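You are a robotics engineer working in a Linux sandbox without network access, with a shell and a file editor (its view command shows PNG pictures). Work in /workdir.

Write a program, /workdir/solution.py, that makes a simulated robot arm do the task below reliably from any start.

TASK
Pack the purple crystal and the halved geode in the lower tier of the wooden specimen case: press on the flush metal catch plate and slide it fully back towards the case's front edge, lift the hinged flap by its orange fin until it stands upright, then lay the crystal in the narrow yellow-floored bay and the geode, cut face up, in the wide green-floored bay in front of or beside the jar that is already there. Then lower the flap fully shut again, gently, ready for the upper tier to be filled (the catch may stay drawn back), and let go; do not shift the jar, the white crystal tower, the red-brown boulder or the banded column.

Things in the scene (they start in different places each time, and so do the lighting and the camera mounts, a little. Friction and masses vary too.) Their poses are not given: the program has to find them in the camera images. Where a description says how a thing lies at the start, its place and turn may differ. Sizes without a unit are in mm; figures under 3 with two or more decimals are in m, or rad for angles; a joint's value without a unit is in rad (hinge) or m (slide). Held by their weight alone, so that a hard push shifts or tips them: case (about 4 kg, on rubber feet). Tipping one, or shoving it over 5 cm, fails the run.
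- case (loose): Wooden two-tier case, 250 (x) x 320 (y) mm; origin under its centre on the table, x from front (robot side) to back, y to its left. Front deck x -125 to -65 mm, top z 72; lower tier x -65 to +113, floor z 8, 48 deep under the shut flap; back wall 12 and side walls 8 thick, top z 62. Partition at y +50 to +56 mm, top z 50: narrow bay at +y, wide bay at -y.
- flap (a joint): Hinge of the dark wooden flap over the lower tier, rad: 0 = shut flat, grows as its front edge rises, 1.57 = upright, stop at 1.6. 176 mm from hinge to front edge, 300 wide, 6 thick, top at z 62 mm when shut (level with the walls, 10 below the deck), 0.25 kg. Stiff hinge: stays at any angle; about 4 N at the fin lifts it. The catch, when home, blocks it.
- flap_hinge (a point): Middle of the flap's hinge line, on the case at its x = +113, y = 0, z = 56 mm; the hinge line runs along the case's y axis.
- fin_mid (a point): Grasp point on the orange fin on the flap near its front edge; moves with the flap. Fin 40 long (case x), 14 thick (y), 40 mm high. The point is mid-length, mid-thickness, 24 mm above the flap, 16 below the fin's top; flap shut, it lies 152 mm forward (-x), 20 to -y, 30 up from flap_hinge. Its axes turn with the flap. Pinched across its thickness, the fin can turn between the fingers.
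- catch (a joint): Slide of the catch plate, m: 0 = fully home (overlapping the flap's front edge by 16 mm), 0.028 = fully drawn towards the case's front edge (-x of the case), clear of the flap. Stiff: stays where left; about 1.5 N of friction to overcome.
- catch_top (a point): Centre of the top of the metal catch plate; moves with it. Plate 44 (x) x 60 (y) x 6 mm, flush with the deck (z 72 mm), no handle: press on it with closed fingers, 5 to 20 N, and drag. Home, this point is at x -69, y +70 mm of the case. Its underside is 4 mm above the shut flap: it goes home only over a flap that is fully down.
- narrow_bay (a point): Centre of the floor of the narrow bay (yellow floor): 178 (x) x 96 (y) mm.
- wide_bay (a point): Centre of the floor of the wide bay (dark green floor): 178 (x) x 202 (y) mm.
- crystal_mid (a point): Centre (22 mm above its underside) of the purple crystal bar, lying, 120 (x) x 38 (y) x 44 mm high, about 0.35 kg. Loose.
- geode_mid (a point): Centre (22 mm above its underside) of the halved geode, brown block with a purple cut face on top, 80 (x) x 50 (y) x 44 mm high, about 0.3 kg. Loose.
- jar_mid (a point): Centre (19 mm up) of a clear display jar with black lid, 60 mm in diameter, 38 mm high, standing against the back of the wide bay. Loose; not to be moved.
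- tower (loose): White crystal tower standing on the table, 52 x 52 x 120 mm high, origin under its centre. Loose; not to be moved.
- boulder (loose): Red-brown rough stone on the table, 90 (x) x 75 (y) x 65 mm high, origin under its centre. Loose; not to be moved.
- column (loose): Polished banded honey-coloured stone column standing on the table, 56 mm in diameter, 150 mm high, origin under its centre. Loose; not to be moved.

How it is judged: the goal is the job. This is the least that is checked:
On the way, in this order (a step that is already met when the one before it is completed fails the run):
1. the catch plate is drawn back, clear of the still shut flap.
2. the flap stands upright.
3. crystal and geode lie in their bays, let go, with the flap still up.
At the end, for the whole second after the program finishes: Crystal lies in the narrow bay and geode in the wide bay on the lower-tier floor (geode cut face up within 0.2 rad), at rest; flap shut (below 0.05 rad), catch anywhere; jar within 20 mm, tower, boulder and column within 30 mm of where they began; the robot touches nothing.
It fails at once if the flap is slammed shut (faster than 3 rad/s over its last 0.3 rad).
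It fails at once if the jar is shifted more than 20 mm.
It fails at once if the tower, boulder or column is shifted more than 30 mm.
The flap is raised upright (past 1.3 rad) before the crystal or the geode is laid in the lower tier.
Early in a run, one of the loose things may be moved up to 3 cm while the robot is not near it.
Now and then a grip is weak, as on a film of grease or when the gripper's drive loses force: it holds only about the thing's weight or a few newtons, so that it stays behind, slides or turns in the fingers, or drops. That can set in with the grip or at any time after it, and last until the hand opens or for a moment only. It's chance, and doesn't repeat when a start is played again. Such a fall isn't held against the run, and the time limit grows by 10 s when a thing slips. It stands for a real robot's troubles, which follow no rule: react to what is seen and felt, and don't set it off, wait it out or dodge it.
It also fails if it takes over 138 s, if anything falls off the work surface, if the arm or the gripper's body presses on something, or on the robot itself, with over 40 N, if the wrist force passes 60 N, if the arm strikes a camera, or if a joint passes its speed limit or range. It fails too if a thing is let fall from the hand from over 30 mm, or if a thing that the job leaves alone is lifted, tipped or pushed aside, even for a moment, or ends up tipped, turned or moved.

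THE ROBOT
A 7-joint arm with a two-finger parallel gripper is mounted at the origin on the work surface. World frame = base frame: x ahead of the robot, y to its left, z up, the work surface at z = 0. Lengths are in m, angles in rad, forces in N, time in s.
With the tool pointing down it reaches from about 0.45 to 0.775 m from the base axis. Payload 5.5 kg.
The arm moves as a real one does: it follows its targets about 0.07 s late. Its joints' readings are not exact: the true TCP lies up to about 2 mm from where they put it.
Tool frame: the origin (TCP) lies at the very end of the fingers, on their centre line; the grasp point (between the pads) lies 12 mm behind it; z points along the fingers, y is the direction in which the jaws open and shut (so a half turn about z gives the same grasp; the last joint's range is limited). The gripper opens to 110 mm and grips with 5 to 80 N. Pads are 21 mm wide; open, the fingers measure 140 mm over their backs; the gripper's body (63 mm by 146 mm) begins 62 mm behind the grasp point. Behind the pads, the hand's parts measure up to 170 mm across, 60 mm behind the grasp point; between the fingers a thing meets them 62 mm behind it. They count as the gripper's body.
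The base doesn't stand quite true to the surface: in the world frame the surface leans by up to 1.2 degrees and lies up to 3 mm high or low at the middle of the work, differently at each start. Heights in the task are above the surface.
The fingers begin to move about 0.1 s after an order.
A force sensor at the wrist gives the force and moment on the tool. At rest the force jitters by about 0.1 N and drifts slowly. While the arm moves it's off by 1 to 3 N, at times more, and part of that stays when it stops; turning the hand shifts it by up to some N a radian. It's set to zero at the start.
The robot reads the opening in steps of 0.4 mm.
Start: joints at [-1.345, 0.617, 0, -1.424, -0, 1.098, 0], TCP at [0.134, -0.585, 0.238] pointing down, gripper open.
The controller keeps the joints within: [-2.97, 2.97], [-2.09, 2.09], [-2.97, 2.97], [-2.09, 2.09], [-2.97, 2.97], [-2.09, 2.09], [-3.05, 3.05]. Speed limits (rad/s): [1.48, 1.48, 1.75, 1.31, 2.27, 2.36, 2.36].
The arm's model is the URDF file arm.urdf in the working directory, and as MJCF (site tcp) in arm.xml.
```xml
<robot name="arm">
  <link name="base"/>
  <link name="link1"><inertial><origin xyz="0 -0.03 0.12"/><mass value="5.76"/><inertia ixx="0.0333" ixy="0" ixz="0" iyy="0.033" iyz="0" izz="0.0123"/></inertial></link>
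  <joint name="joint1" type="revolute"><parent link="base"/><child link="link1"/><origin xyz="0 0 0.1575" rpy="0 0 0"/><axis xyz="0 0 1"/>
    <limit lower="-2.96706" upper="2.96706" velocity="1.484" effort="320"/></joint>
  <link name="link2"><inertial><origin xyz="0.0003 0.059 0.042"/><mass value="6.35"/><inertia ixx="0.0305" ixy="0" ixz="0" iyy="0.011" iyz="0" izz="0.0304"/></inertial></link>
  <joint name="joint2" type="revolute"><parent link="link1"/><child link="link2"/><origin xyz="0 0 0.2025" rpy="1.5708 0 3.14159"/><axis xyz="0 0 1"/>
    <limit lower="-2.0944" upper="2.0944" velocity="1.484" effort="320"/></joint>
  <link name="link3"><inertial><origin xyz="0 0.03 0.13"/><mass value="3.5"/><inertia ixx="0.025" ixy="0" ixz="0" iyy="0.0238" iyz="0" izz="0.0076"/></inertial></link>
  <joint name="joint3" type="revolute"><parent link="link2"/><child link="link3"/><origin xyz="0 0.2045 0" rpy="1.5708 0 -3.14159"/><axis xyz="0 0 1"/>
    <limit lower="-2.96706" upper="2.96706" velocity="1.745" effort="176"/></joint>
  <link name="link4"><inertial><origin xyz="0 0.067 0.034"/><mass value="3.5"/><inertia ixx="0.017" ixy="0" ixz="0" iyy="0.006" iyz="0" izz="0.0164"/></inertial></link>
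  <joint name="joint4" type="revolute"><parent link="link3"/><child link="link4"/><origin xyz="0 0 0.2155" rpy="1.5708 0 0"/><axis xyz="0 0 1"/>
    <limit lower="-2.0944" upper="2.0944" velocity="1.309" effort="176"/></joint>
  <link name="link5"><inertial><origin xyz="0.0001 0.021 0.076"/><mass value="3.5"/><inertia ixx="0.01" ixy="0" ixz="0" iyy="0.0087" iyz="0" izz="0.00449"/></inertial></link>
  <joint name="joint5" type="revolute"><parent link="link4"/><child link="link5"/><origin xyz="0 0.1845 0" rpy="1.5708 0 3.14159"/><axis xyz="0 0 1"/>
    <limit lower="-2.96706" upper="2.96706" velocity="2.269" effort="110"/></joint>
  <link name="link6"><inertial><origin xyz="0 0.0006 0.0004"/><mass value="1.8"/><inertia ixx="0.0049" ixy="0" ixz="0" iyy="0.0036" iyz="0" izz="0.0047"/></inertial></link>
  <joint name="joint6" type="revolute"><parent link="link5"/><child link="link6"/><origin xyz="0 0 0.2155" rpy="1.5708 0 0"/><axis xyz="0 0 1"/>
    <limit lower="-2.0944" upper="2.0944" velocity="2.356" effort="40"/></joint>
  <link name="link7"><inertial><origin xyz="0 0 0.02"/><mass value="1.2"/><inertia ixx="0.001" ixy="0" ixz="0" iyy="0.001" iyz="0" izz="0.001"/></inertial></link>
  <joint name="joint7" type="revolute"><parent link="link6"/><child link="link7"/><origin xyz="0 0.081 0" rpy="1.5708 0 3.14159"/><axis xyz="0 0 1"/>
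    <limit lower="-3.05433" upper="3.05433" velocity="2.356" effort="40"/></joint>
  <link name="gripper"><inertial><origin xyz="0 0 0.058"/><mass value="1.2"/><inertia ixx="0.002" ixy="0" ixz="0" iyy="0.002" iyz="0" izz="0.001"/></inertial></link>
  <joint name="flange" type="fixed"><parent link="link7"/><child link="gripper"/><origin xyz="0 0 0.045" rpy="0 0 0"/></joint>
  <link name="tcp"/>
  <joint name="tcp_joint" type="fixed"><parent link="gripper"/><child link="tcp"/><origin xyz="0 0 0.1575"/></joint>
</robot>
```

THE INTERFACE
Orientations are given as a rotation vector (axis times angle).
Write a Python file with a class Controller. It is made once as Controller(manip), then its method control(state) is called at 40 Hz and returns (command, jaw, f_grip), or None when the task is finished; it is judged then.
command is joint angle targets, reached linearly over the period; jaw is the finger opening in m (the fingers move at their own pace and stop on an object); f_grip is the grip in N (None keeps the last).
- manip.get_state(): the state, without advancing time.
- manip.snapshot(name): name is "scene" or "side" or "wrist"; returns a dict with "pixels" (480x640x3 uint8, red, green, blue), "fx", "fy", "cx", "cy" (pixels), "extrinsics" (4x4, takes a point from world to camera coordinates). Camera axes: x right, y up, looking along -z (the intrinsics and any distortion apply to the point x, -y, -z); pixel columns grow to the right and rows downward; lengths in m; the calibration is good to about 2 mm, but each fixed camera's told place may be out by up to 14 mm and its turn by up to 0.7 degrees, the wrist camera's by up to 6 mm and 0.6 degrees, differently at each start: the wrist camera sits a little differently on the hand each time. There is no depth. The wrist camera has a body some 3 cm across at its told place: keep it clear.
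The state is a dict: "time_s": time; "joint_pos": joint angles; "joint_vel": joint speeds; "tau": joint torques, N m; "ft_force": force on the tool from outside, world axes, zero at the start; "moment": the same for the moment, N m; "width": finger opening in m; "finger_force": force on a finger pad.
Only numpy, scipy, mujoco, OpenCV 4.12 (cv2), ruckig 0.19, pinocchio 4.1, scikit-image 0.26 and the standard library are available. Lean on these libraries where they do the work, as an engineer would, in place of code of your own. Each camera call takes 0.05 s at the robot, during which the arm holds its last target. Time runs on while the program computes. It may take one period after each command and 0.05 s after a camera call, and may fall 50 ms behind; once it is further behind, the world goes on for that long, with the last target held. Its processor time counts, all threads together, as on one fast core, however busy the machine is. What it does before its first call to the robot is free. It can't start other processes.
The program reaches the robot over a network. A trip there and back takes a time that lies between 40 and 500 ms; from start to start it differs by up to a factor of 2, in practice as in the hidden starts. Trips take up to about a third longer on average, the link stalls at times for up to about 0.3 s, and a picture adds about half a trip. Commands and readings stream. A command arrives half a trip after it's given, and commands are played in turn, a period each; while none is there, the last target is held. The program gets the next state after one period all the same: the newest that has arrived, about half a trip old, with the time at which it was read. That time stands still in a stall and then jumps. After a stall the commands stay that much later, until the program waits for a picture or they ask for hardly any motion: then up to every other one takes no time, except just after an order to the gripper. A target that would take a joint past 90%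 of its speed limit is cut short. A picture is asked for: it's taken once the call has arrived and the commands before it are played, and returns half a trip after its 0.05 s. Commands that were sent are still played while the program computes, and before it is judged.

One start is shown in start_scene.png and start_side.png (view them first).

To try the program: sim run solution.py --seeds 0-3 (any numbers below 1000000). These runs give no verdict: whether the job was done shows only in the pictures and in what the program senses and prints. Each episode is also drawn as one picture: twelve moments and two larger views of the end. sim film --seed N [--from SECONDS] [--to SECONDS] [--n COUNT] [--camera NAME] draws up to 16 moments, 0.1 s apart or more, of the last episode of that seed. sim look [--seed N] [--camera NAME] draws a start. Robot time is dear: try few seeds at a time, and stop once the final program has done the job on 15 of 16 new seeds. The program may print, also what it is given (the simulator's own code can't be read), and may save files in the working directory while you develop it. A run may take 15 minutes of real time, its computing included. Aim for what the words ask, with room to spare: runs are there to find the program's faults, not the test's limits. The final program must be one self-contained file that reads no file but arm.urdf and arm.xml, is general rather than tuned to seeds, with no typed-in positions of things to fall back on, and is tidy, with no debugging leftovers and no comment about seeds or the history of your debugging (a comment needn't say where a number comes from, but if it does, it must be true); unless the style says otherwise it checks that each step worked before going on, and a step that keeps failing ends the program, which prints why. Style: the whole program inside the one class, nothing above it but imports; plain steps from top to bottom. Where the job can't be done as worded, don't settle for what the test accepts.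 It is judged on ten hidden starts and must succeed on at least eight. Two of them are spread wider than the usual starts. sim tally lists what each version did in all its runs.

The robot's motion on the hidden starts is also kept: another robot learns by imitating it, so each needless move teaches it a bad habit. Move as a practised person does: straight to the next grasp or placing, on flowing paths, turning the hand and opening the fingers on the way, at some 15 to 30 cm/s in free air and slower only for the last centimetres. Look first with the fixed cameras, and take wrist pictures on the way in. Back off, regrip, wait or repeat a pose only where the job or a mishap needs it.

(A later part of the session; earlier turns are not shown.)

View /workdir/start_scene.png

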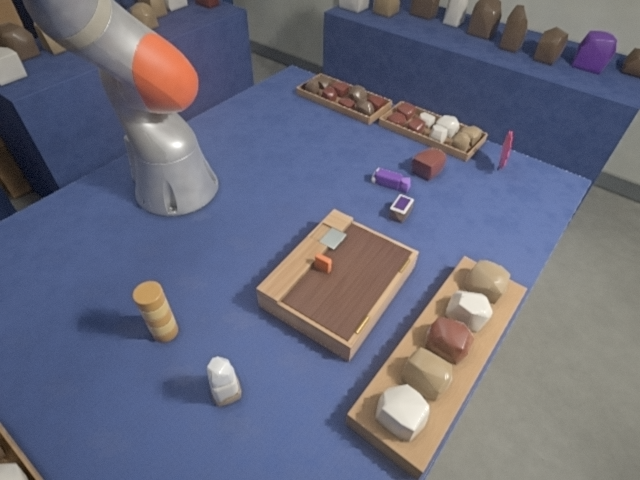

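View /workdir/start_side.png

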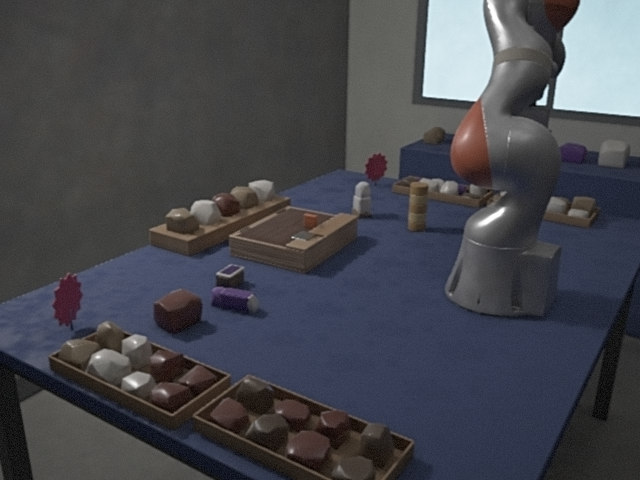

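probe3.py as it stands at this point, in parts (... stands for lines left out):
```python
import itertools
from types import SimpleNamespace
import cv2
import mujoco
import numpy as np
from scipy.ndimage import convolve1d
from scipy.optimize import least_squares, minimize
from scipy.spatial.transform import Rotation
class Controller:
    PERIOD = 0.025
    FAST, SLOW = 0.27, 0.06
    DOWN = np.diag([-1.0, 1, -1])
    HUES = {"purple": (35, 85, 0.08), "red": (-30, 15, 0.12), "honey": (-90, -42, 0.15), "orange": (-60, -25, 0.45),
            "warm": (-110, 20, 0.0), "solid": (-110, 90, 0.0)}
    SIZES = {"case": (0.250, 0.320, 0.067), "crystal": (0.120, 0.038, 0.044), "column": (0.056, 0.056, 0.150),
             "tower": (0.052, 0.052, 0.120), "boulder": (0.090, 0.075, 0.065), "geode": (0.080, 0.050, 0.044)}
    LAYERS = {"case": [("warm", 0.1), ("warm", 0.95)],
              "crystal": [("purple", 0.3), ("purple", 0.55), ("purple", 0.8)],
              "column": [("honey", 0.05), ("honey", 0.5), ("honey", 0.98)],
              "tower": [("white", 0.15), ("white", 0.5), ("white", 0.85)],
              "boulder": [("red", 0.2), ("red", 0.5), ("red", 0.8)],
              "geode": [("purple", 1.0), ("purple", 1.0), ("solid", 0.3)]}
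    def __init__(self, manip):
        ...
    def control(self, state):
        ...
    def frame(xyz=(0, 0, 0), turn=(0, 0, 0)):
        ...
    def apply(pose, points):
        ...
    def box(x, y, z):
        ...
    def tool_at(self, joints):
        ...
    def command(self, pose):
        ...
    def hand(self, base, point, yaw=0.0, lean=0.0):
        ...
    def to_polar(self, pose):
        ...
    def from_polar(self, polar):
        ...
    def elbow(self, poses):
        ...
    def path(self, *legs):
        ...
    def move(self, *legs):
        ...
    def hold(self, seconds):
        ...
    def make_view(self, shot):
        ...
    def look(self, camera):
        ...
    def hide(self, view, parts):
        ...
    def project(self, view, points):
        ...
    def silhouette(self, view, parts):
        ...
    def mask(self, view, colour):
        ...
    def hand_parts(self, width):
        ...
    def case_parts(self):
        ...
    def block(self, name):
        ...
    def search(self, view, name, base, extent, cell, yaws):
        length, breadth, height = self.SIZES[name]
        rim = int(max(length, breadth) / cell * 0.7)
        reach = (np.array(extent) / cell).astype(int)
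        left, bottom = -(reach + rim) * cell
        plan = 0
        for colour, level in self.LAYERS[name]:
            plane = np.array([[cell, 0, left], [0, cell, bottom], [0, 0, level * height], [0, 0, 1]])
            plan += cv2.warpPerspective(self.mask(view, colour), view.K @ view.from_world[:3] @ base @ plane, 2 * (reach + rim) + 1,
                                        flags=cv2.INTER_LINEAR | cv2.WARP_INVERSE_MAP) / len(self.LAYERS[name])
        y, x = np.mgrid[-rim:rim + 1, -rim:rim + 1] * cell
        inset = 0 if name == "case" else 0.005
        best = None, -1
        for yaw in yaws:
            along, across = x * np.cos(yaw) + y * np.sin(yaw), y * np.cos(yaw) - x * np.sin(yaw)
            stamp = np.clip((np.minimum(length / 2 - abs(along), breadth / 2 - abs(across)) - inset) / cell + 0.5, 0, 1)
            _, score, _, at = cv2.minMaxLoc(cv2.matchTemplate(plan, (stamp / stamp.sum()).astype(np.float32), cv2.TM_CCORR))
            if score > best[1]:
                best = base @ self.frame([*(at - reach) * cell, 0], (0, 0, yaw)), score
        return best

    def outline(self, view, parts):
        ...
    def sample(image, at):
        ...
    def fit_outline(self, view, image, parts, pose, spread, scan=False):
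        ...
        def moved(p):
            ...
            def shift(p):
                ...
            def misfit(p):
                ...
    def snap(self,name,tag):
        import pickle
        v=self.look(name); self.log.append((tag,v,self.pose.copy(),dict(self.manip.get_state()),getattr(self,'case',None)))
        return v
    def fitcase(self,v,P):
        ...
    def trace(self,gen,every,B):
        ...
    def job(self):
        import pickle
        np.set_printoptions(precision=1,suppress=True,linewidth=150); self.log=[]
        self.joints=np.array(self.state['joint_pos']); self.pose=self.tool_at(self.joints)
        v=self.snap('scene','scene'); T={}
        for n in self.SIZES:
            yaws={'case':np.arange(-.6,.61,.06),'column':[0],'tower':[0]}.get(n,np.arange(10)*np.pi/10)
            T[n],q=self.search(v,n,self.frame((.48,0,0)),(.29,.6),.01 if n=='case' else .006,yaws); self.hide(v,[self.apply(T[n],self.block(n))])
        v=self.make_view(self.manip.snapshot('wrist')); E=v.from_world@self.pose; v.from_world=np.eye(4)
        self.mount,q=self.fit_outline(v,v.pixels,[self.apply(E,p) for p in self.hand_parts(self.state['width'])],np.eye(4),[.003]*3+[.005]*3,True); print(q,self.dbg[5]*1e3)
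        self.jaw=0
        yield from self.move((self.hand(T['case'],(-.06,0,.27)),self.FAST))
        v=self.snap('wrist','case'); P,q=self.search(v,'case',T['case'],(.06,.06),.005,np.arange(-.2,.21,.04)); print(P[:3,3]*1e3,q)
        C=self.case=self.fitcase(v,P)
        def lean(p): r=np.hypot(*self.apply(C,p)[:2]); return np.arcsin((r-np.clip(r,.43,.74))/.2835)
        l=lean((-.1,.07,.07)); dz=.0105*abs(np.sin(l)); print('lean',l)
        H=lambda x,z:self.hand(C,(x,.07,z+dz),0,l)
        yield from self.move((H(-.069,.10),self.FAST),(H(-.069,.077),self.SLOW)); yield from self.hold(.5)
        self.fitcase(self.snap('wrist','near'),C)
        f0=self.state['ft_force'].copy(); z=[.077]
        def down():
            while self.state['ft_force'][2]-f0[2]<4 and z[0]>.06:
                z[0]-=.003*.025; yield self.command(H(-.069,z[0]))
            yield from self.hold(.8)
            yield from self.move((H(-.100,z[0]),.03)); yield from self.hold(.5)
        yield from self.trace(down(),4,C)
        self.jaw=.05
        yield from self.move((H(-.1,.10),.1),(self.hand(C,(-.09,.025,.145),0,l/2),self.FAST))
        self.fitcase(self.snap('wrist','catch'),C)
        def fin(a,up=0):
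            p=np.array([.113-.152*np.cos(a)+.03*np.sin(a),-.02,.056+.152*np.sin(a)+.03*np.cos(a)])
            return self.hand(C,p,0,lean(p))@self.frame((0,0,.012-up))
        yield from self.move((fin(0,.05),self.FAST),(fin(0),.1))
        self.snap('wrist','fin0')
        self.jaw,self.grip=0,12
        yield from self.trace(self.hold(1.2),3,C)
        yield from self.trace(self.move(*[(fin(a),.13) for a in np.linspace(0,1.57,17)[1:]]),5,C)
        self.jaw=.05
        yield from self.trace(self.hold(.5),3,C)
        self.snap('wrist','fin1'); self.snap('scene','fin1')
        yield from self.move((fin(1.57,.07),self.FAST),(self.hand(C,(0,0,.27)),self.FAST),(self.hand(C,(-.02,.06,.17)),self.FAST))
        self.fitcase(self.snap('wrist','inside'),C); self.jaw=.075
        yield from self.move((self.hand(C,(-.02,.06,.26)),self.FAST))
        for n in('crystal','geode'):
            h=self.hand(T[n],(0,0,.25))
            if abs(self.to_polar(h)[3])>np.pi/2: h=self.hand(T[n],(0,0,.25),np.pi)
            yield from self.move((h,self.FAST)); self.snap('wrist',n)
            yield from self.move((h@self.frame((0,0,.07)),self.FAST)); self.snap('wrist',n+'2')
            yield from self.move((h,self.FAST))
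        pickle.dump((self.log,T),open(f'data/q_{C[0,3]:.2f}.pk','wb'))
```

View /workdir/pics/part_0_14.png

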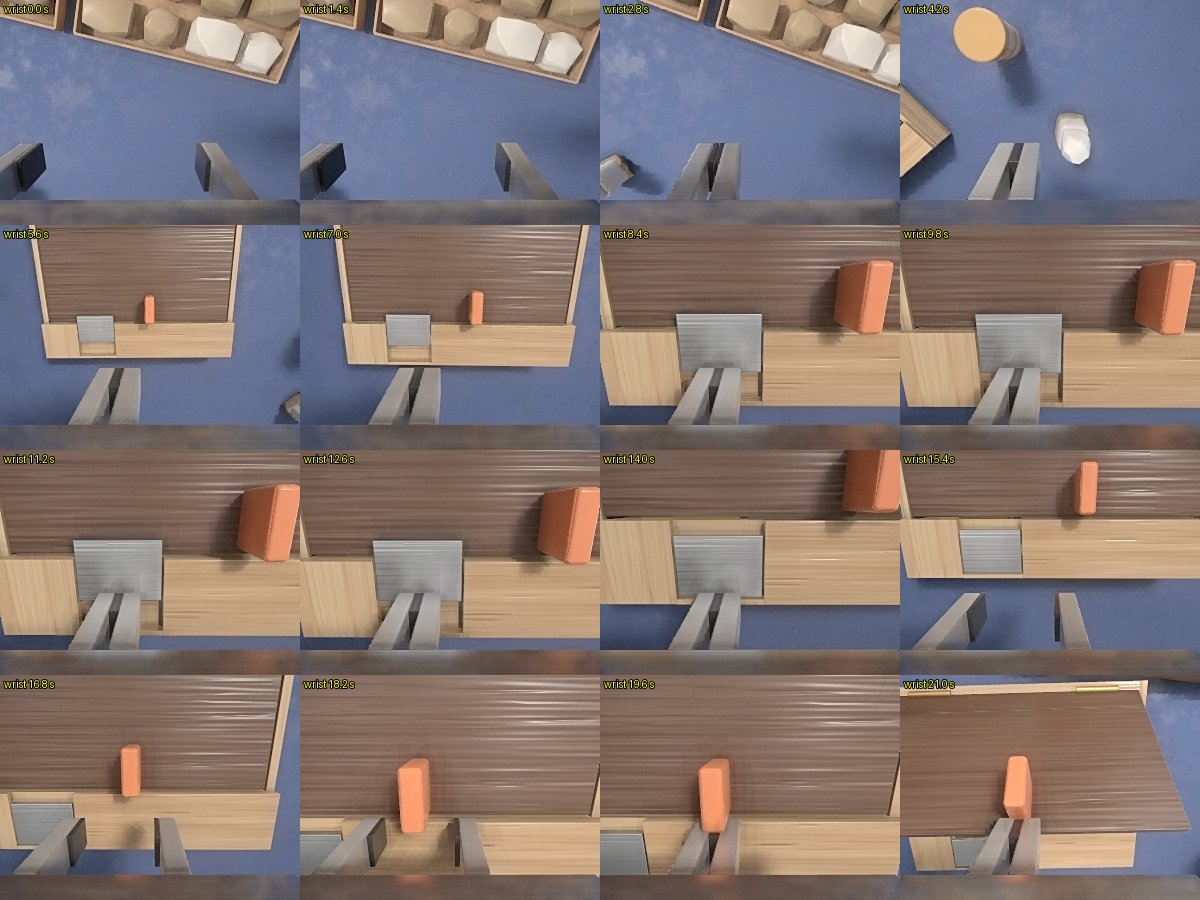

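```bash
cd /workdir; python3 - <<'E'
s=open('probe3.py').read()
s=s.replace("cv2.warpPerspective(self.mask(view, colour),","cv2.warpPerspective((self.mask(view, colour) - 0.3 * view.open) / 0.7,")
s=s.replace("(-.06,0,.27)","(.01,0,.27)").replace("(H(-.069,.077),self.SLOW)); yield from self.hold(.5)","(H(-.069,.074),self.SLOW))")
s=s.replace("        self.fitcase(self.snap('wrist','near'),C)\n","").replace("z=[.077]","z=[.074]")
s=s.replace("z[0]-=.003*.025;","z[0]=min(z[0],self.apply(np.linalg.inv(C),self.tool_at(self.state['joint_pos'])[:3,3])[2]-dz-.0006);").replace("f0[2]<4","f0[2]<2.5").replace("            yield from self.hold(.8)\n","").replace("H(-.100,z[0]),.03","H(-.099,z[0]),.04")
s=s.replace("self.log.append((tag,v,","self.log.append((tag,dict(pixels=v.pixels.astype('u1'),K=v.K,from_world=v.from_world,open=v.open.astype('u1')),").replace("self.hold(1.2),3","self.hold(.6),8").replace("[1:]]),5,C)","[1:]]),10,C)").replace("self.hold(.5),3","self.hold(.5),8").replace("0,12\n","0,10\n")
open('probe3.py','w').write(s)
E
sim run probe3.py --seeds 11,14
```

```text
seed 11: ran (29.92 s, 1.02 s of it while the program computed)
  peaks (forces smoothed over 0.04 s; joint_speed as a share of its limit): {'wrist_N': 17.32, 'joint_speed': 0.67}
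  printed:
    0.9521276595744681 [ 1.7  4.2  5.  -1.3  2.8  4.7]
    [481.1  68.7   0. ] 0.9500144124031067
    case [479.5  71.1  -3.1] [-0.7 -0.3 -8.1] 1.0 252
    lean -0.03584236410240035
    7.18 cmd [-69.   70.   74.4] meas [-69.   70.   82.4] F [-0.6 -0.1  0.2] w 0.4 ff 0.0
    7.28 cmd [-69.   70.   74.4] meas [-69.   70.   77.6] F [ 0.4  0.2 -0.1] w 0.4 ff 0.0
    7.38 cmd [-69.   70.   74.4] meas [-69.1  70.   75. ] F [ 0.3  0.1 -0.6] w 0.4 ff 0.0
    7.48 cmd [-69.   70.   73.8] meas [-69.   70.   74.4] F [ 0.2 -0.   0. ] w 0.4 ff 0.0
    7.57 cmd [-69.   70.   73.8] meas [-69.   70.   74.4] F [ 0.3 -0.1  0.4] w 0.4 ff 0.0
    7.68 cmd [-69.   70.   73.8] meas [-69.   70.   74.4] F [ 0.3 -0.2  0.3] w 0.4 ff 0.0
    7.75 cmd [-69.   70.   73.6] meas [-69.   70.   74.2] F [ 0.4 -0.2  0.4] w 0.4 ff 0.0
    7.88 cmd [-69.   70.   73.2] meas [-69.   70.   73.8] F [ 0.3 -0.2  0.2] w 0.4 ff 0.0
    7.98 cmd [-69.   70.   73.2] meas [-69.   70.   73.8] F [ 0.3 -0.1  0.1] w 0.4 ff 0.0
    8.09 cmd [-69.   70.   73.1] meas [-69.   70.   73.7] F [ 0.3 -0.2  0.4] w 0.4 ff 0.0
    8.18 cmd [-69.   70.   72.7] meas [-69.   70.   73.3] F [ 0.4 -0.1  0. ] w 0.4 ff 0.0
    8.28 cmd [-69.   70.   72.6] meas [-69.   70.   73.2] F [ 0.5 -0.3  0.1] w 0.4 ff 0.0
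    8.38 cmd [-69.   70.   72.6] meas [-69.   70.   73.2] F [ 0.4 -0.2  0.3] w 0.4 ff 0.0
    8.48 cmd [-69.   70.   72.4] meas [-69.  70.  73.] F [ 0.4 -0.1  0.2] w 0.4 ff 0.0
    8.57 cmd [-69.  70.  72.] meas [-69.   70.   72.6] F [ 0.4 -0.2  0.1] w 0.4 ff 0.0
    8.66 cmd [-69.  70.  72.] meas [-69.   70.   72.6] F [ 0.4 -0.1  0.1] w 0.4 ff 0.0
    8.78 cmd [-69.   70.   71.9] meas [-69.   70.   72.5] F [ 0.3 -0.   0.4] w 0.4 ff 0.0
    8.88 cmd [-69.   70.   71.5] meas [-69.   70.   72.1] F [ 0.3 -0.2  0.1] w 0.4 ff 0.0
    8.97 cmd [-69.   70.   71.4] meas [-69.  70.  72.] F [ 0.2 -0.2  0.2] w 0.4 ff 0.0
    9.08 cmd [-69.   70.   71.3] meas [-69.   70.   71.9] F [ 0.1 -0.2  0.8] w 0.4 ff 0.2
    9.16 cmd [-69.1  70.   71.3] meas [-69.   70.   71.8] F [-0.7 -0.7  5.9] w 0.4 ff 2.9
    9.29 cmd [-69.9  70.   71.3] meas [-68.9  70.   71.6] F [-1.5 -1.5 14.3] w 0.4 ff 7.0
    9.37 cmd [-72.3  70.1  71.3] meas [-68.8  70.   71.6] F [-1.7 -1.8 16.3] w 0.4 ff 8.0
    9.48 cmd [-76.   70.2  71.3] meas [-68.8  70.   71.6] F [-1.5 -2.  17.4] w 0.4 ff 8.6
    9.59 cmd [-80.   70.2  71.3] meas [-69.1  70.1  71.6] F [ 1.7 -2.6 15.3] w 0.4 ff 7.5
    9.67 cmd [-84.   70.2  71.3] meas [-70.3  70.1  71.6] F [ 1.9 -3.2 14.8] w 0.4 ff 7.4
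    9.75 cmd [-88.   70.2  71.3] meas [-72.7  70.1  71.6] F [ 1.2 -3.3 15. ] w 0.4 ff 7.4
    9.88 cmd [-92.   70.2  71.3] meas [-77.5  70.1  71.6] F [ 0.7 -5.2 15.6] w 0.4 ff 7.6
    9.98 cmd [-95.7  70.1  71.3] meas [-81.5  70.1  71.6] F [ 1.1 -5.2 15.6] w 0.4 ff 7.7
    10.07 cmd [-98.1  70.   71.3] meas [-85.2  70.1  71.6] F [ 0.2 -5.2 16.1] w 0.4 ff 7.7
    10.19 cmd [-98.9  70.   71.3] meas [-89.2  70.1  71.6] F [ 1.4 -5.3 15.3] w 0.4 ff 7.6
    10.27 cmd [-99.   70.   71.3] meas [-92.2  70.1  71.6] F [ 1.7 -4.9 15.6] w 0.4 ff 7.6
    10.38 cmd [-99.   70.   71.3] meas [-95.6  70.2  71.6] F [ 9.9 -3.3  9.1] w 0.4 ff 4.6
    10.48 cmd [-99.   70.   71.3] meas [-97.3  70.3  71.6] F [ 9.5 -1.2  8.5] w 0.4 ff 4.3
    10.58 cmd [-99.   70.   71.3] meas [-97.9  70.3  71.6] F [10.3 -1.3  8.7] w 0.4 ff 4.4
    10.68 cmd [-99.   70.   71.3] meas [-97.9  70.3  71.6] F [10.3 -1.4  8.7] w 0.4 ff 4.4
    10.78 cmd [-99.   70.   71.3] meas [-97.9  70.3  71.6] F [10.2 -1.6  8.6] w 0.4 ff 4.4
    case [479.3  71.5  -3.5] [-0.8 -0.5 -8.1] 1.0 75
    13.37 cmd [-39. -20.  74.] meas [-39.2 -20.1  90.7] F [-0.3  0.1  1. ] w 49.8 ff 0.0
    14.07 cmd [-39. -20.  74.] meas [-39. -20.  74.] F [ 0.2 -0.   0.1] w 49.8 ff 0.0
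    14.25 cmd [-39. -20.  74.] meas [-39. -20.  74.] F [0.2 0.1 0. ] w 47.0 ff 0.0
    14.46 cmd [-39. -20.  74.] meas [-39.  -19.7  74. ] F [ 0.8  5.4 -1.1] w 14.0 ff 10.0
    14.71 cmd [-36.2 -20.   84.4] meas [-39.  -19.7  74. ] F [ 0.6  5.4 -1.2] w 14.0 ff 10.0
    14.96 cmd [-24.9 -20.  113.6] meas [-38.3 -19.7  77.3] F [ 1.1  6.4 -5.9] w 14.0 ff 10.0
    15.21 cmd [ -7.3 -20.  140.8] meas [-30.4 -19.8 101.6] F [-1.   4.8 -6.4] w 14.0 ff 10.0
    15.45 cmd [ 15.5 -20.  163.8] meas [-15.9 -19.8 129.1] F [ 0.   2.1 -5.9] w 14.0 ff 10.0
    15.70 cmd [ 42.6 -20.  181.5] meas [  4.6 -19.9 154. ] F [-1.1  2.4 -4.6] w 14.0 ff 10.0
    15.94 cmd [ 72.7 -19.9 193.1] meas [ 27.5 -19.9 172.6] F [-2.9  2.2 -5. ] w 14.0 ff 10.0
    16.22 cmd [104.7 -19.9 198.2] meas [ 58.8 -19.9 188.5] F [-3.7  1.5 -1.6] w 14.0 ff 10.0
    16.46 cmd [135.1 -20.  197.1] meas [ 89.1 -19.9 196.5] F [-4.8  2.  -0.2] w 14.0 ff 10.0
    16.71 cmd [142.9 -20.  196. ] meas [121.4 -19.9 198.1] F [-4.   1.9  1.8] w 14.0 ff 10.0
    16.74 cmd [142.9 -20.  196. ] meas [125.5 -19.9 197.9] F [-3.6  1.9  1.1] w 14.0 ff 10.0
    16.93 cmd [142.9 -20.  196. ] meas [140.6 -19.9 196.1] F [-2.   2.4 -0.4] w 14.0 ff 10.0
    17.13 cmd [142.9 -20.  196. ] meas [142.6 -19.9 195.9] F [0.8 0.  0.1] w 15.4 ff 0.0
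    case [479.3  71.4  -3.2] [-0.6 -0.3 -8.1] 1.0 59
seed 14: ran (34.44 s, 1.13 s of it while the program computed)
  peaks (forces smoothed over 0.04 s; joint_speed as a share of its limit): {'wrist_N': 16.04, 'joint_speed': 0.69}
  printed:
    0.9731182795698925 [ 1.8  3.3  0.9  3.4 -1.5 -1.1]
    [596.8  35.7   0. ] 0.955910861492157
    case [598.1  35.1   0.6] [-0.4 -0.3  5.9] 1.0 252
    lean 0.0
    8.13 cmd [-69.  70.  74.] meas [-68.5  69.6  95.7] F [-0.   1.3 -1.5] w 0.4 ff 0.0
    8.23 cmd [-69.  70.  74.] meas [-69.1  70.   88.5] F [-0.2  0.3 -0.3] w 0.4 ff 0.0
    8.32 cmd [-69.  70.  74.] meas [-69.   70.   83.6] F [0.1 0.1 0.4] w 0.4 ff 0.0
    8.44 cmd [-69.  70.  74.] meas [-69.1  70.   77.3] F [-0.   0.1 -0.3] w 0.4 ff 0.0
    8.53 cmd [-69.  70.  74.] meas [-69.1  70.   74.9] F [ 0.3  0.1 -0.4] w 0.4 ff 0.0
    8.63 cmd [-69.   70.   73.4] meas [-69.  70.  74.] F [-0.1  0.2 -0.1] w 0.4 ff 0.0
    8.72 cmd [-69.   70.   73.4] meas [-69.  70.  74.] F [0.1 0.4 0.1] w 0.4 ff 0.0
    8.82 cmd [-69.   70.   73.4] meas [-69.  70.  74.] F [0.  0.4 0.1] w 0.4 ff 0.0
    8.93 cmd [-69.   70.   73.4] meas [-69.  70.  74.] F [-0.   0.3  0.1] w 0.4 ff 0.0
    9.00 cmd [-69.   70.   73.4] meas [-69.  70.  74.] F [0.  0.2 0.1] w 0.4 ff 0.0
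    9.12 cmd [-69.  70.  73.] meas [-69.   70.   73.6] F [-0.1  0.3 -0.2] w 0.4 ff 0.0
    9.21 cmd [-69.   70.   72.8] meas [-69.   70.   73.4] F [0.  0.2 0.2] w 0.4 ff 0.0
    9.31 cmd [-69.   70.   72.8] meas [-69.   70.   73.4] F [0.  0.3 0.3] w 0.4 ff 0.0
    9.43 cmd [-69.   70.   72.8] meas [-69.   70.   73.4] F [0.  0.2 0.2] w 0.4 ff 0.0
    9.50 cmd [-69.   70.   72.8] meas [-69.   70.   73.4] F [0.1 0.3 0.2] w 0.4 ff 0.0
    9.63 cmd [-69.   70.   72.5] meas [-69.   70.   73.1] F [0.1 0.3 0.4] w 0.4 ff 0.0
    9.73 cmd [-69.   70.   72.2] meas [-69.   70.   72.8] F [-0.   0.2  0.2] w 0.4 ff 0.0
    9.84 cmd [-69.   70.   72.2] meas [-69.   70.   72.8] F [-0.1  0.4  0.2] w 0.4 ff 0.0
    9.93 cmd [-69.   70.   72.2] meas [-69.   70.   72.8] F [-0.   0.2  0.2] w 0.4 ff 0.0
    10.04 cmd [-69.   70.   72.2] meas [-69.   70.   72.8] F [-0.2  0.2  0.3] w 0.4 ff 0.0
    10.13 cmd [-69.  70.  72.] meas [-69.   70.   72.6] F [-0.1  0.1  0.3] w 0.4 ff 0.0
    10.23 cmd [-69.   70.   71.7] meas [-69.   70.   72.3] F [-0.2  0.1  0.2] w 0.4 ff 0.0
    10.33 cmd [-69.   70.   71.6] meas [-69.   70.   72.2] F [0.  0.1 0.2] w 0.4 ff 0.0
    10.44 cmd [-69.   70.   71.6] meas [-69.   70.   72.2] F [-0.   0.   0.2] w 0.4 ff 0.0
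    10.53 cmd [-69.   70.   71.6] meas [-69.   70.   72.2] F [-0.   0.1  0.3] w 0.4 ff 0.0
    10.63 cmd [-69.   70.   71.5] meas [-69.   70.   72.1] F [0.  0.1 0.2] w 0.4 ff 0.0
    10.72 cmd [-69.   70.   71.2] meas [-69.   70.   71.8] F [0.1 0.1 0.2] w 0.4 ff 0.0
    10.82 cmd [-69.  70.  71.] meas [-69.   70.   71.6] F [0.  0.2 0.1] w 0.4 ff 0.0
    10.92 cmd [-69.  70.  71.] meas [-69.   70.   71.6] F [0.  0.2 0.3] w 0.4 ff 0.0
    11.01 cmd [-69.  70.  71.] meas [-69.   70.   71.6] F [0.  0.2 0.2] w 0.4 ff 0.0
    11.12 cmd [-69.   70.   70.9] meas [-69.   70.   71.5] F [-0.   0.2  0.4] w 0.4 ff 0.0
    11.24 cmd [-69.   70.   70.7] meas [-69.   70.   71.3] F [-0.1  0.1  0.2] w 0.4 ff 0.0
    11.32 cmd [-69.   70.   70.5] meas [-69.   70.   71.1] F [-0.8  0.1  3.3] w 0.4 ff 1.5
    11.42 cmd [-69.3  70.   70.5] meas [-69.  70.  71.] F [-1.3  0.   4.5] w 0.4 ff 2.2
    11.53 cmd [-70.9  70.   70.5] meas [-69.  70.  71.] F [-1.3  0.   4.6] w 0.4 ff 2.2
    11.61 cmd [-74.1  70.   70.5] meas [-69.  70.  71.] F [-1.4  0.   4.7] w 0.4 ff 2.2
    11.71 cmd [-78.   70.   70.5] meas [-68.9  70.   71. ] F [-1.6 -0.1 10.3] w 0.4 ff 5.1
    11.83 cmd [-82.   70.   70.5] meas [-68.7  70.   70.9] F [-1.6 -0.4 16.2] w 0.4 ff 8.1
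    11.93 cmd [-86.   70.   70.5] meas [-68.8  70.   70.9] F [ 1.8  0.3 13.4] w 0.4 ff 6.7
    12.03 cmd [-90.   70.   70.5] meas [-70.1  70.1  70.9] F [ 1.5  0.5 13. ] w 0.4 ff 6.5
    12.13 cmd [-93.9  70.   70.5] meas [-72.9  70.   70.9] F [ 1.7  0.2 12.1] w 0.4 ff 6.2
    12.22 cmd [-97.1  70.   70.5] meas [-76.4  70.   70.9] F [ 1.9  0.4 11.9] w 0.4 ff 6.1
    12.34 cmd [-98.7  70.   70.5] meas [-81.1  70.   70.9] F [ 1.6 -0.2 12.2] w 0.4 ff 6.0
    12.44 cmd [-99.   70.   70.5] meas [-85.1  70.   70.9] F [ 1.9 -0.8 11.8] w 0.4 ff 6.0
    12.53 cmd [-99.   70.   70.5] meas [-88.4  70.   70.9] F [ 2.4 -1.4 11.7] w 0.4 ff 5.9
    12.62 cmd [-99.   70.   70.5] meas [-92.1  69.9  70.8] F [ 1.6 -1.3 12.1] w 0.4 ff 5.9
    12.71 cmd [-99.   70.   70.5] meas [-95.   70.   70.9] F [6.8 0.7 6.9] w 0.4 ff 3.5
    12.82 cmd [-99.   70.   70.5] meas [-97.4  70.1  70.9] F [6.9 1.3 7.1] w 0.4 ff 3.4
    12.92 cmd [-99.   70.   70.5] meas [-98.   70.1  70.9] F [6.9 1.2 7.4] w 0.4 ff 3.6
    case [598.3  33.8   0.5] [-0.4 -0.4  5.9] 1.0 63
    15.82 cmd [-39. -20.  74.] meas [-39.1 -20.  107.2] F [-0.1  0.5  0.4] w 49.8 ff 0.0
    16.73 cmd [-39. -20.  74.] meas [-39. -20.  74.] F [ 0.3 -0.1  0. ] w 49.8 ff 0.0
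    16.94 cmd [-39. -20.  74.] meas [-39. -20.  74.] F [0.3 0.  0. ] w 49.8 ff 0.0
    17.16 cmd [-39. -20.  74.] meas [-39. -20.  74.] F [0.2 0.  0. ] w 33.0 ff 0.0
    17.39 cmd [-36.2 -20.   84.4] meas [-39.  -20.4  74. ] F [ 0.9 -5.7 -0.3] w 14.0 ff 10.0
    17.65 cmd [-24.9 -20.  113.6] meas [-39.  -20.5  74. ] F [ 0.8 -5.8 -0.6] w 14.0 ff 10.0
    17.88 cmd [ -7.3 -20.  140.8] meas [-37.6 -20.4  80.5] F [-0.8 -5.  -6.1] w 14.0 ff 10.0
    18.12 cmd [ 15.5 -20.  163.8] meas [-29.2 -20.3 104.5] F [ 0.9 -3.5 -5.9] w 14.0 ff 10.0
    18.40 cmd [ 42.6 -20.  181.5] meas [-11.  -20.2 136.1] F [-0.9 -2.5 -5.8] w 14.0 ff 10.0
    18.64 cmd [ 72.7 -20.  193.1] meas [  9.7 -20.1 158.8] F [-3.  -0.3 -4.4] w 14.0 ff 10.0
    18.90 cmd [104.7 -20.  198.2] meas [ 36.3 -20.  178. ] F [-3.4 -0.3 -3.5] w 14.0 ff 10.0
    19.12 cmd [135.1 -20.  197.1] meas [ 62.9 -19.9 189.9] F [-4.3  1.1 -1.3] w 14.0 ff 10.0
    19.38 cmd [143. -20. 196.] meas [ 95.6 -19.8 197.4] F [-4.5  2.1  0. ] w 14.0 ff 10.0
    19.41 cmd [143. -20. 196.] meas [ 98.8 -19.8 197.7] F [-4.4  2.6  1.1] w 14.0 ff 10.0
    19.62 cmd [143. -20. 196.] meas [126.6 -19.7 197.8] F [-3.8  4.3  1.9] w 14.0 ff 10.0
    19.83 cmd [143. -20. 196.] meas [141.7 -19.6 196. ] F [-2.8  4.5  1.1] w 14.0 ff 10.0
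    case [597.8  34.9  -0. ] [-0.3 -0.3  5.8] 1.0 101
seed 11 drawn, picture: /workdir/pics/film_30_11.png
seed 14 drawn, picture: /workdir/pics/film_30_14.png
2 run
```

```bash
cd /workdir; python3 -c "
import cv2,numpy as np,pickle,glob
for k,f in enumerate(sorted(glob.glob('data/q_*'))):
  L,T=pickle.load(open(f,'rb')); print([l[0] for l in L])
  im=[l[1]['pixels'][...,::-1] for l in L[2:]]
  cv2.imwrite(f'm{k}.png',np.vstack([np.hstack(im[i:i+3]) for i in (0,3,6)]))"
```

View /workdir/m0.png

View /workdir/m1.png

```text
['scene', 'case', 'catch', 'fin0', 'fin1', 'fin1', 'inside', 'crystal', 'crystal2', 'geode', 'geode2']
['scene', 'case', 'catch', 'fin0', 'fin1', 'fin1', 'inside', 'crystal', 'crystal2', 'geode', 'geode2']
```

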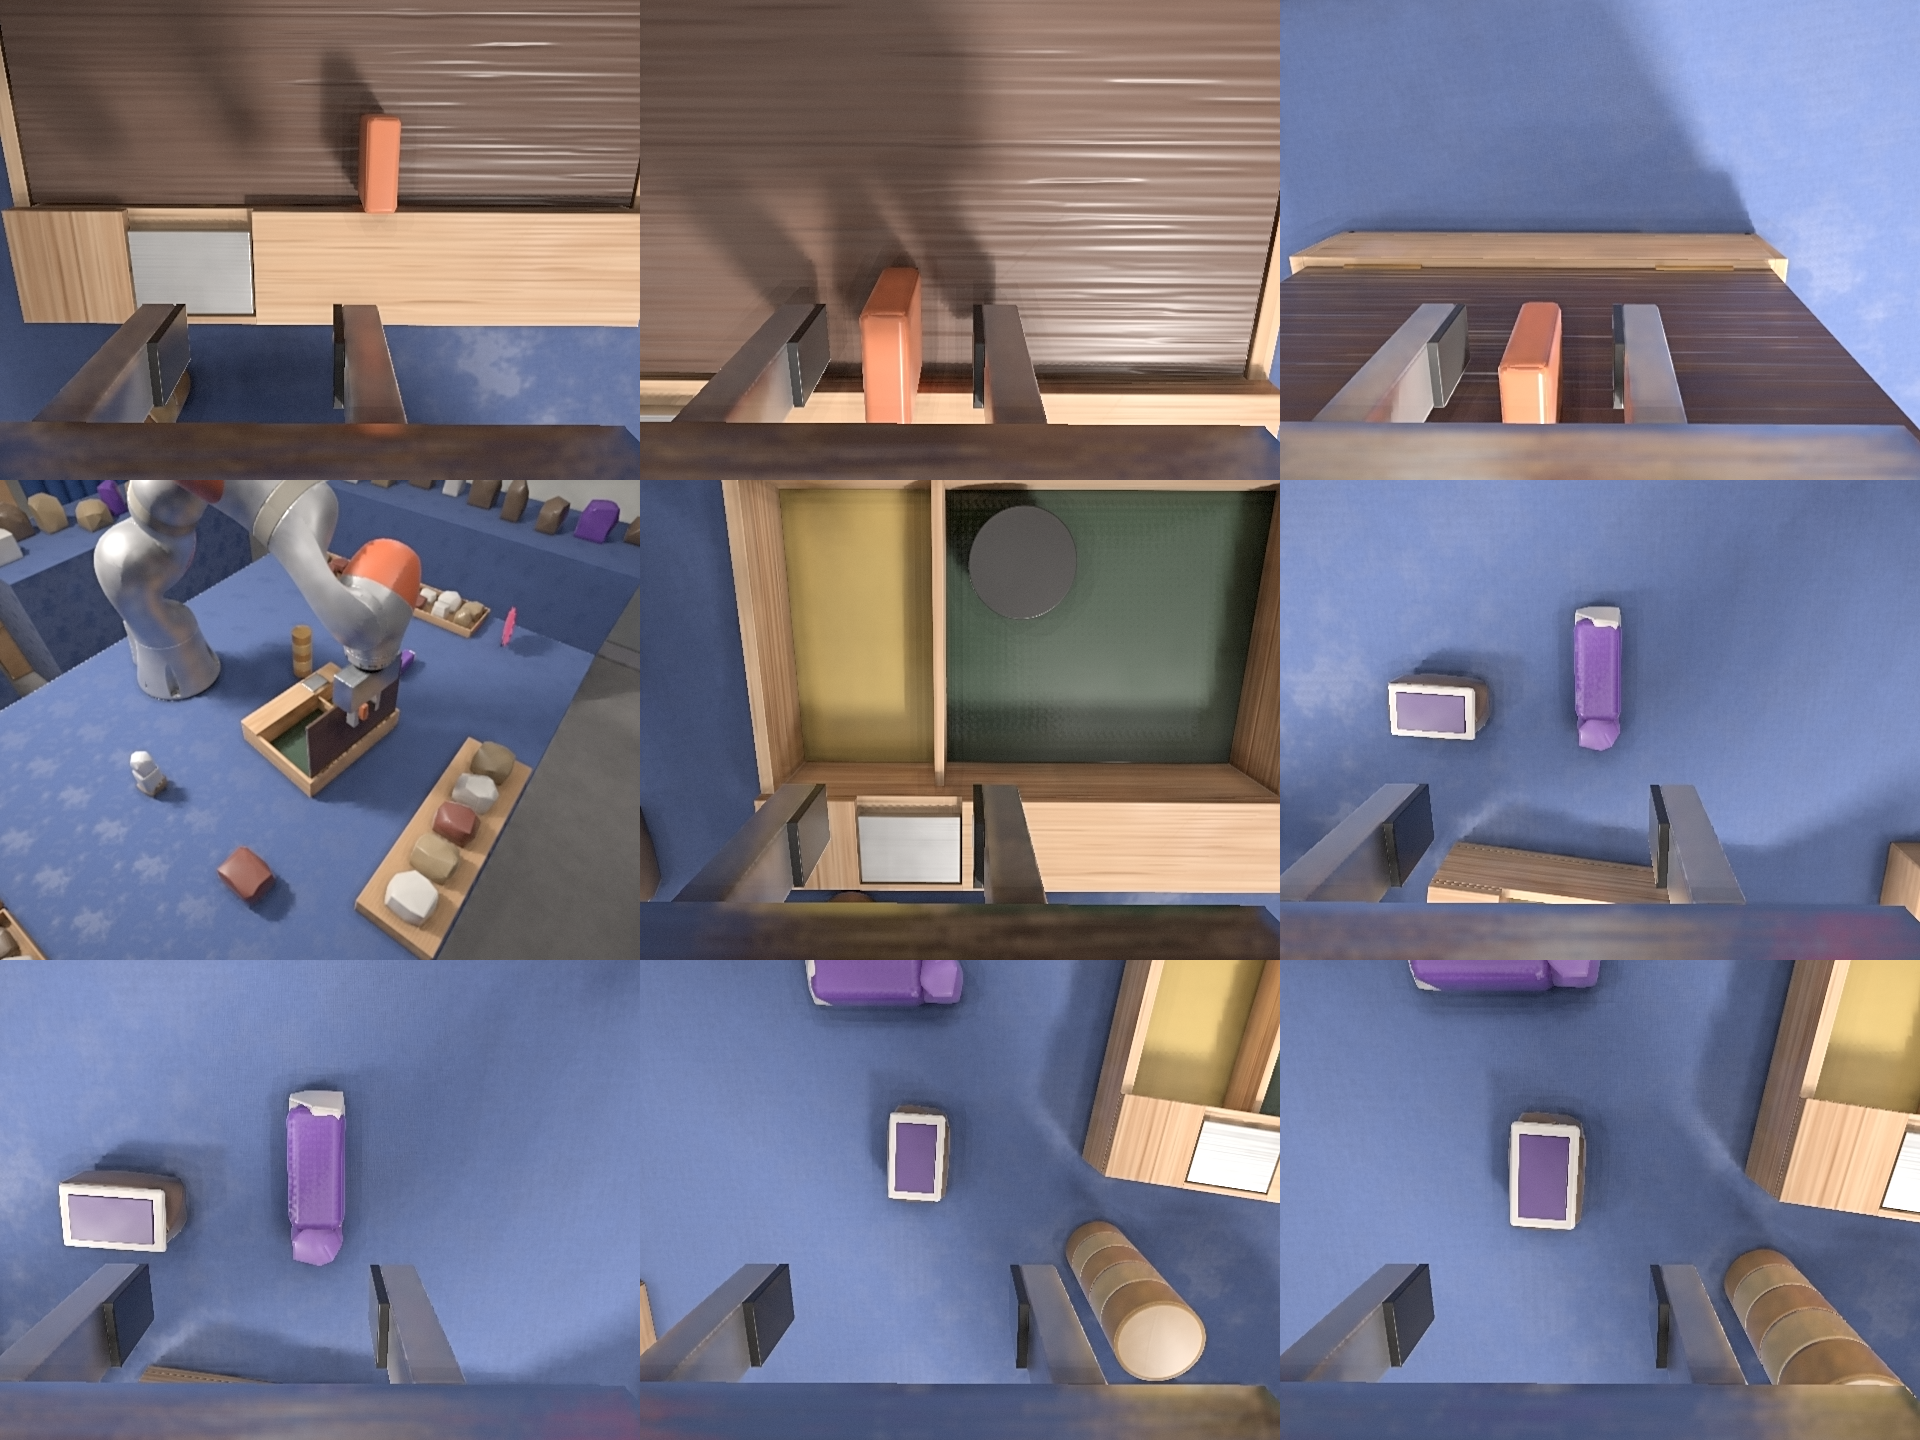

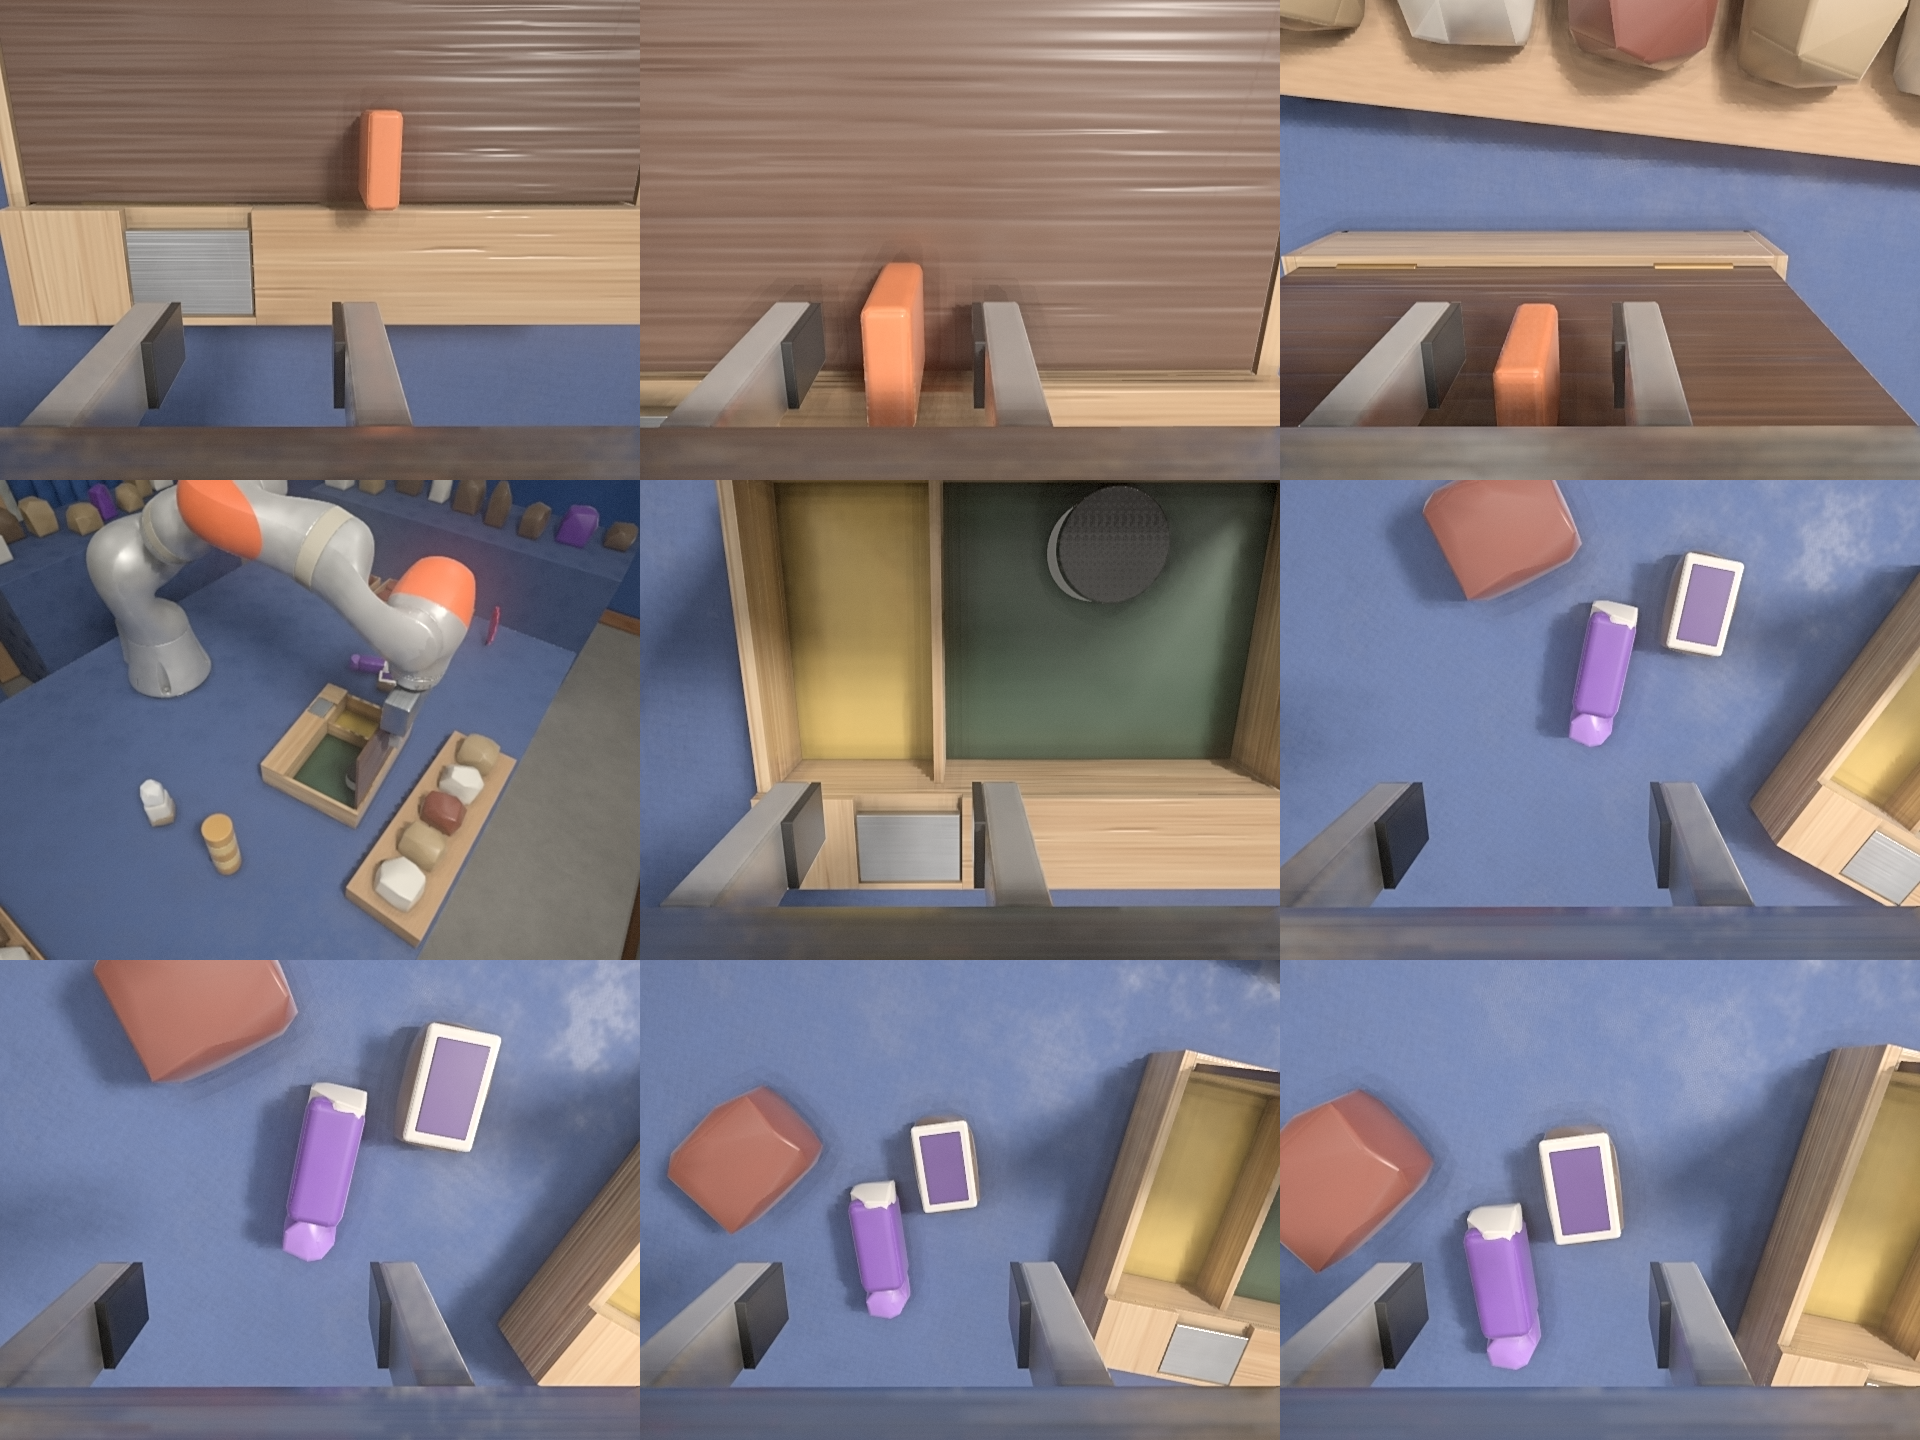

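```bash
cd /workdir; cat > t7.py <<'E'
import pickle,glob
from probe3 import *
V=Controller(None);o=[]
for f in sorted(glob.glob('data/q_*')):
  L,T=pickle.load(open(f,'rb')); row=[]
  for tag,d,pose,st,C in L[7:]:
    n=tag.strip('2'); v=V.make_view(dict(pixels=d['pixels'],fx=1,fy=1,cx=0,cy=0,extrinsics=np.eye(4))); v.K=d['K'];v.from_world=d['from_world'];v.open=d['open'].astype('f4')
    l=np.linalg.inv(C)@T[n]; B=C@V.frame((*l[:2,3],0),(0,0,np.arctan2(l[1,0],l[0,0])))
    P,q=V.search(v,n,B,(.05,.05),.002,np.arange(-.5,.5,.02)); print(tag,P[:3,3].round(4),T[n][:3,3].round(3),q)
    z=.044 if n=='geode' else .028
    pl=np.array([[.0003,0,-.075],[0,.0003,-.045],[0,0,z],[0,0,1]])
    im=cv2.warpPerspective(d['pixels'],v.K@v.from_world[:3]@P@pl,(500,300),flags=cv2.INTER_CUBIC|cv2.WARP_INVERSE_MAP)
    for k in range(-70,71,10): cv2.line(im,(int(250+k/.3),0),(int(250+k/.3),299),(0,255,0) if k else (255,0,0))
    for k in range(-40,41,10): cv2.line(im,(0,int(150+k/.3)),(499,int(150+k/.3)),(0,255,0) if k else (255,0,0))
    row.append(im)
  o.append(np.hstack(row))
cv2.imwrite('m0.png',np.vstack(o)[...,::-1])
E
python3 t7.py
```

View /workdir/m0.png

```text
crystal [ 0.518   0.4079 -0.0069] [0.504 0.414 0.   ] 0.9621280431747437
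crystal2 [ 0.518   0.4059 -0.0069] [0.504 0.414 0.   ] 0.9615113735198975
geode [ 0.378   0.3899 -0.0073] [0.378 0.372 0.   ] 0.6848759055137634
geode2 [ 0.382   0.3899 -0.0073] [0.378 0.372 0.   ] 0.6781322360038757
crystal [ 0.4698  0.3699 -0.0022] [0.462 0.384 0.   ] 0.958040177822113
crystal2 [ 0.4694  0.3671 -0.0022] [0.462 0.384 0.   ] 0.9571972489356995
geode [ 0.5082  0.3763 -0.002 ] [0.57  0.348 0.   ] 0.7091855406761169
geode2 [ 0.5082  0.3763 -0.002 ] [0.57  0.348 0.   ] 0.7134129405021667
```

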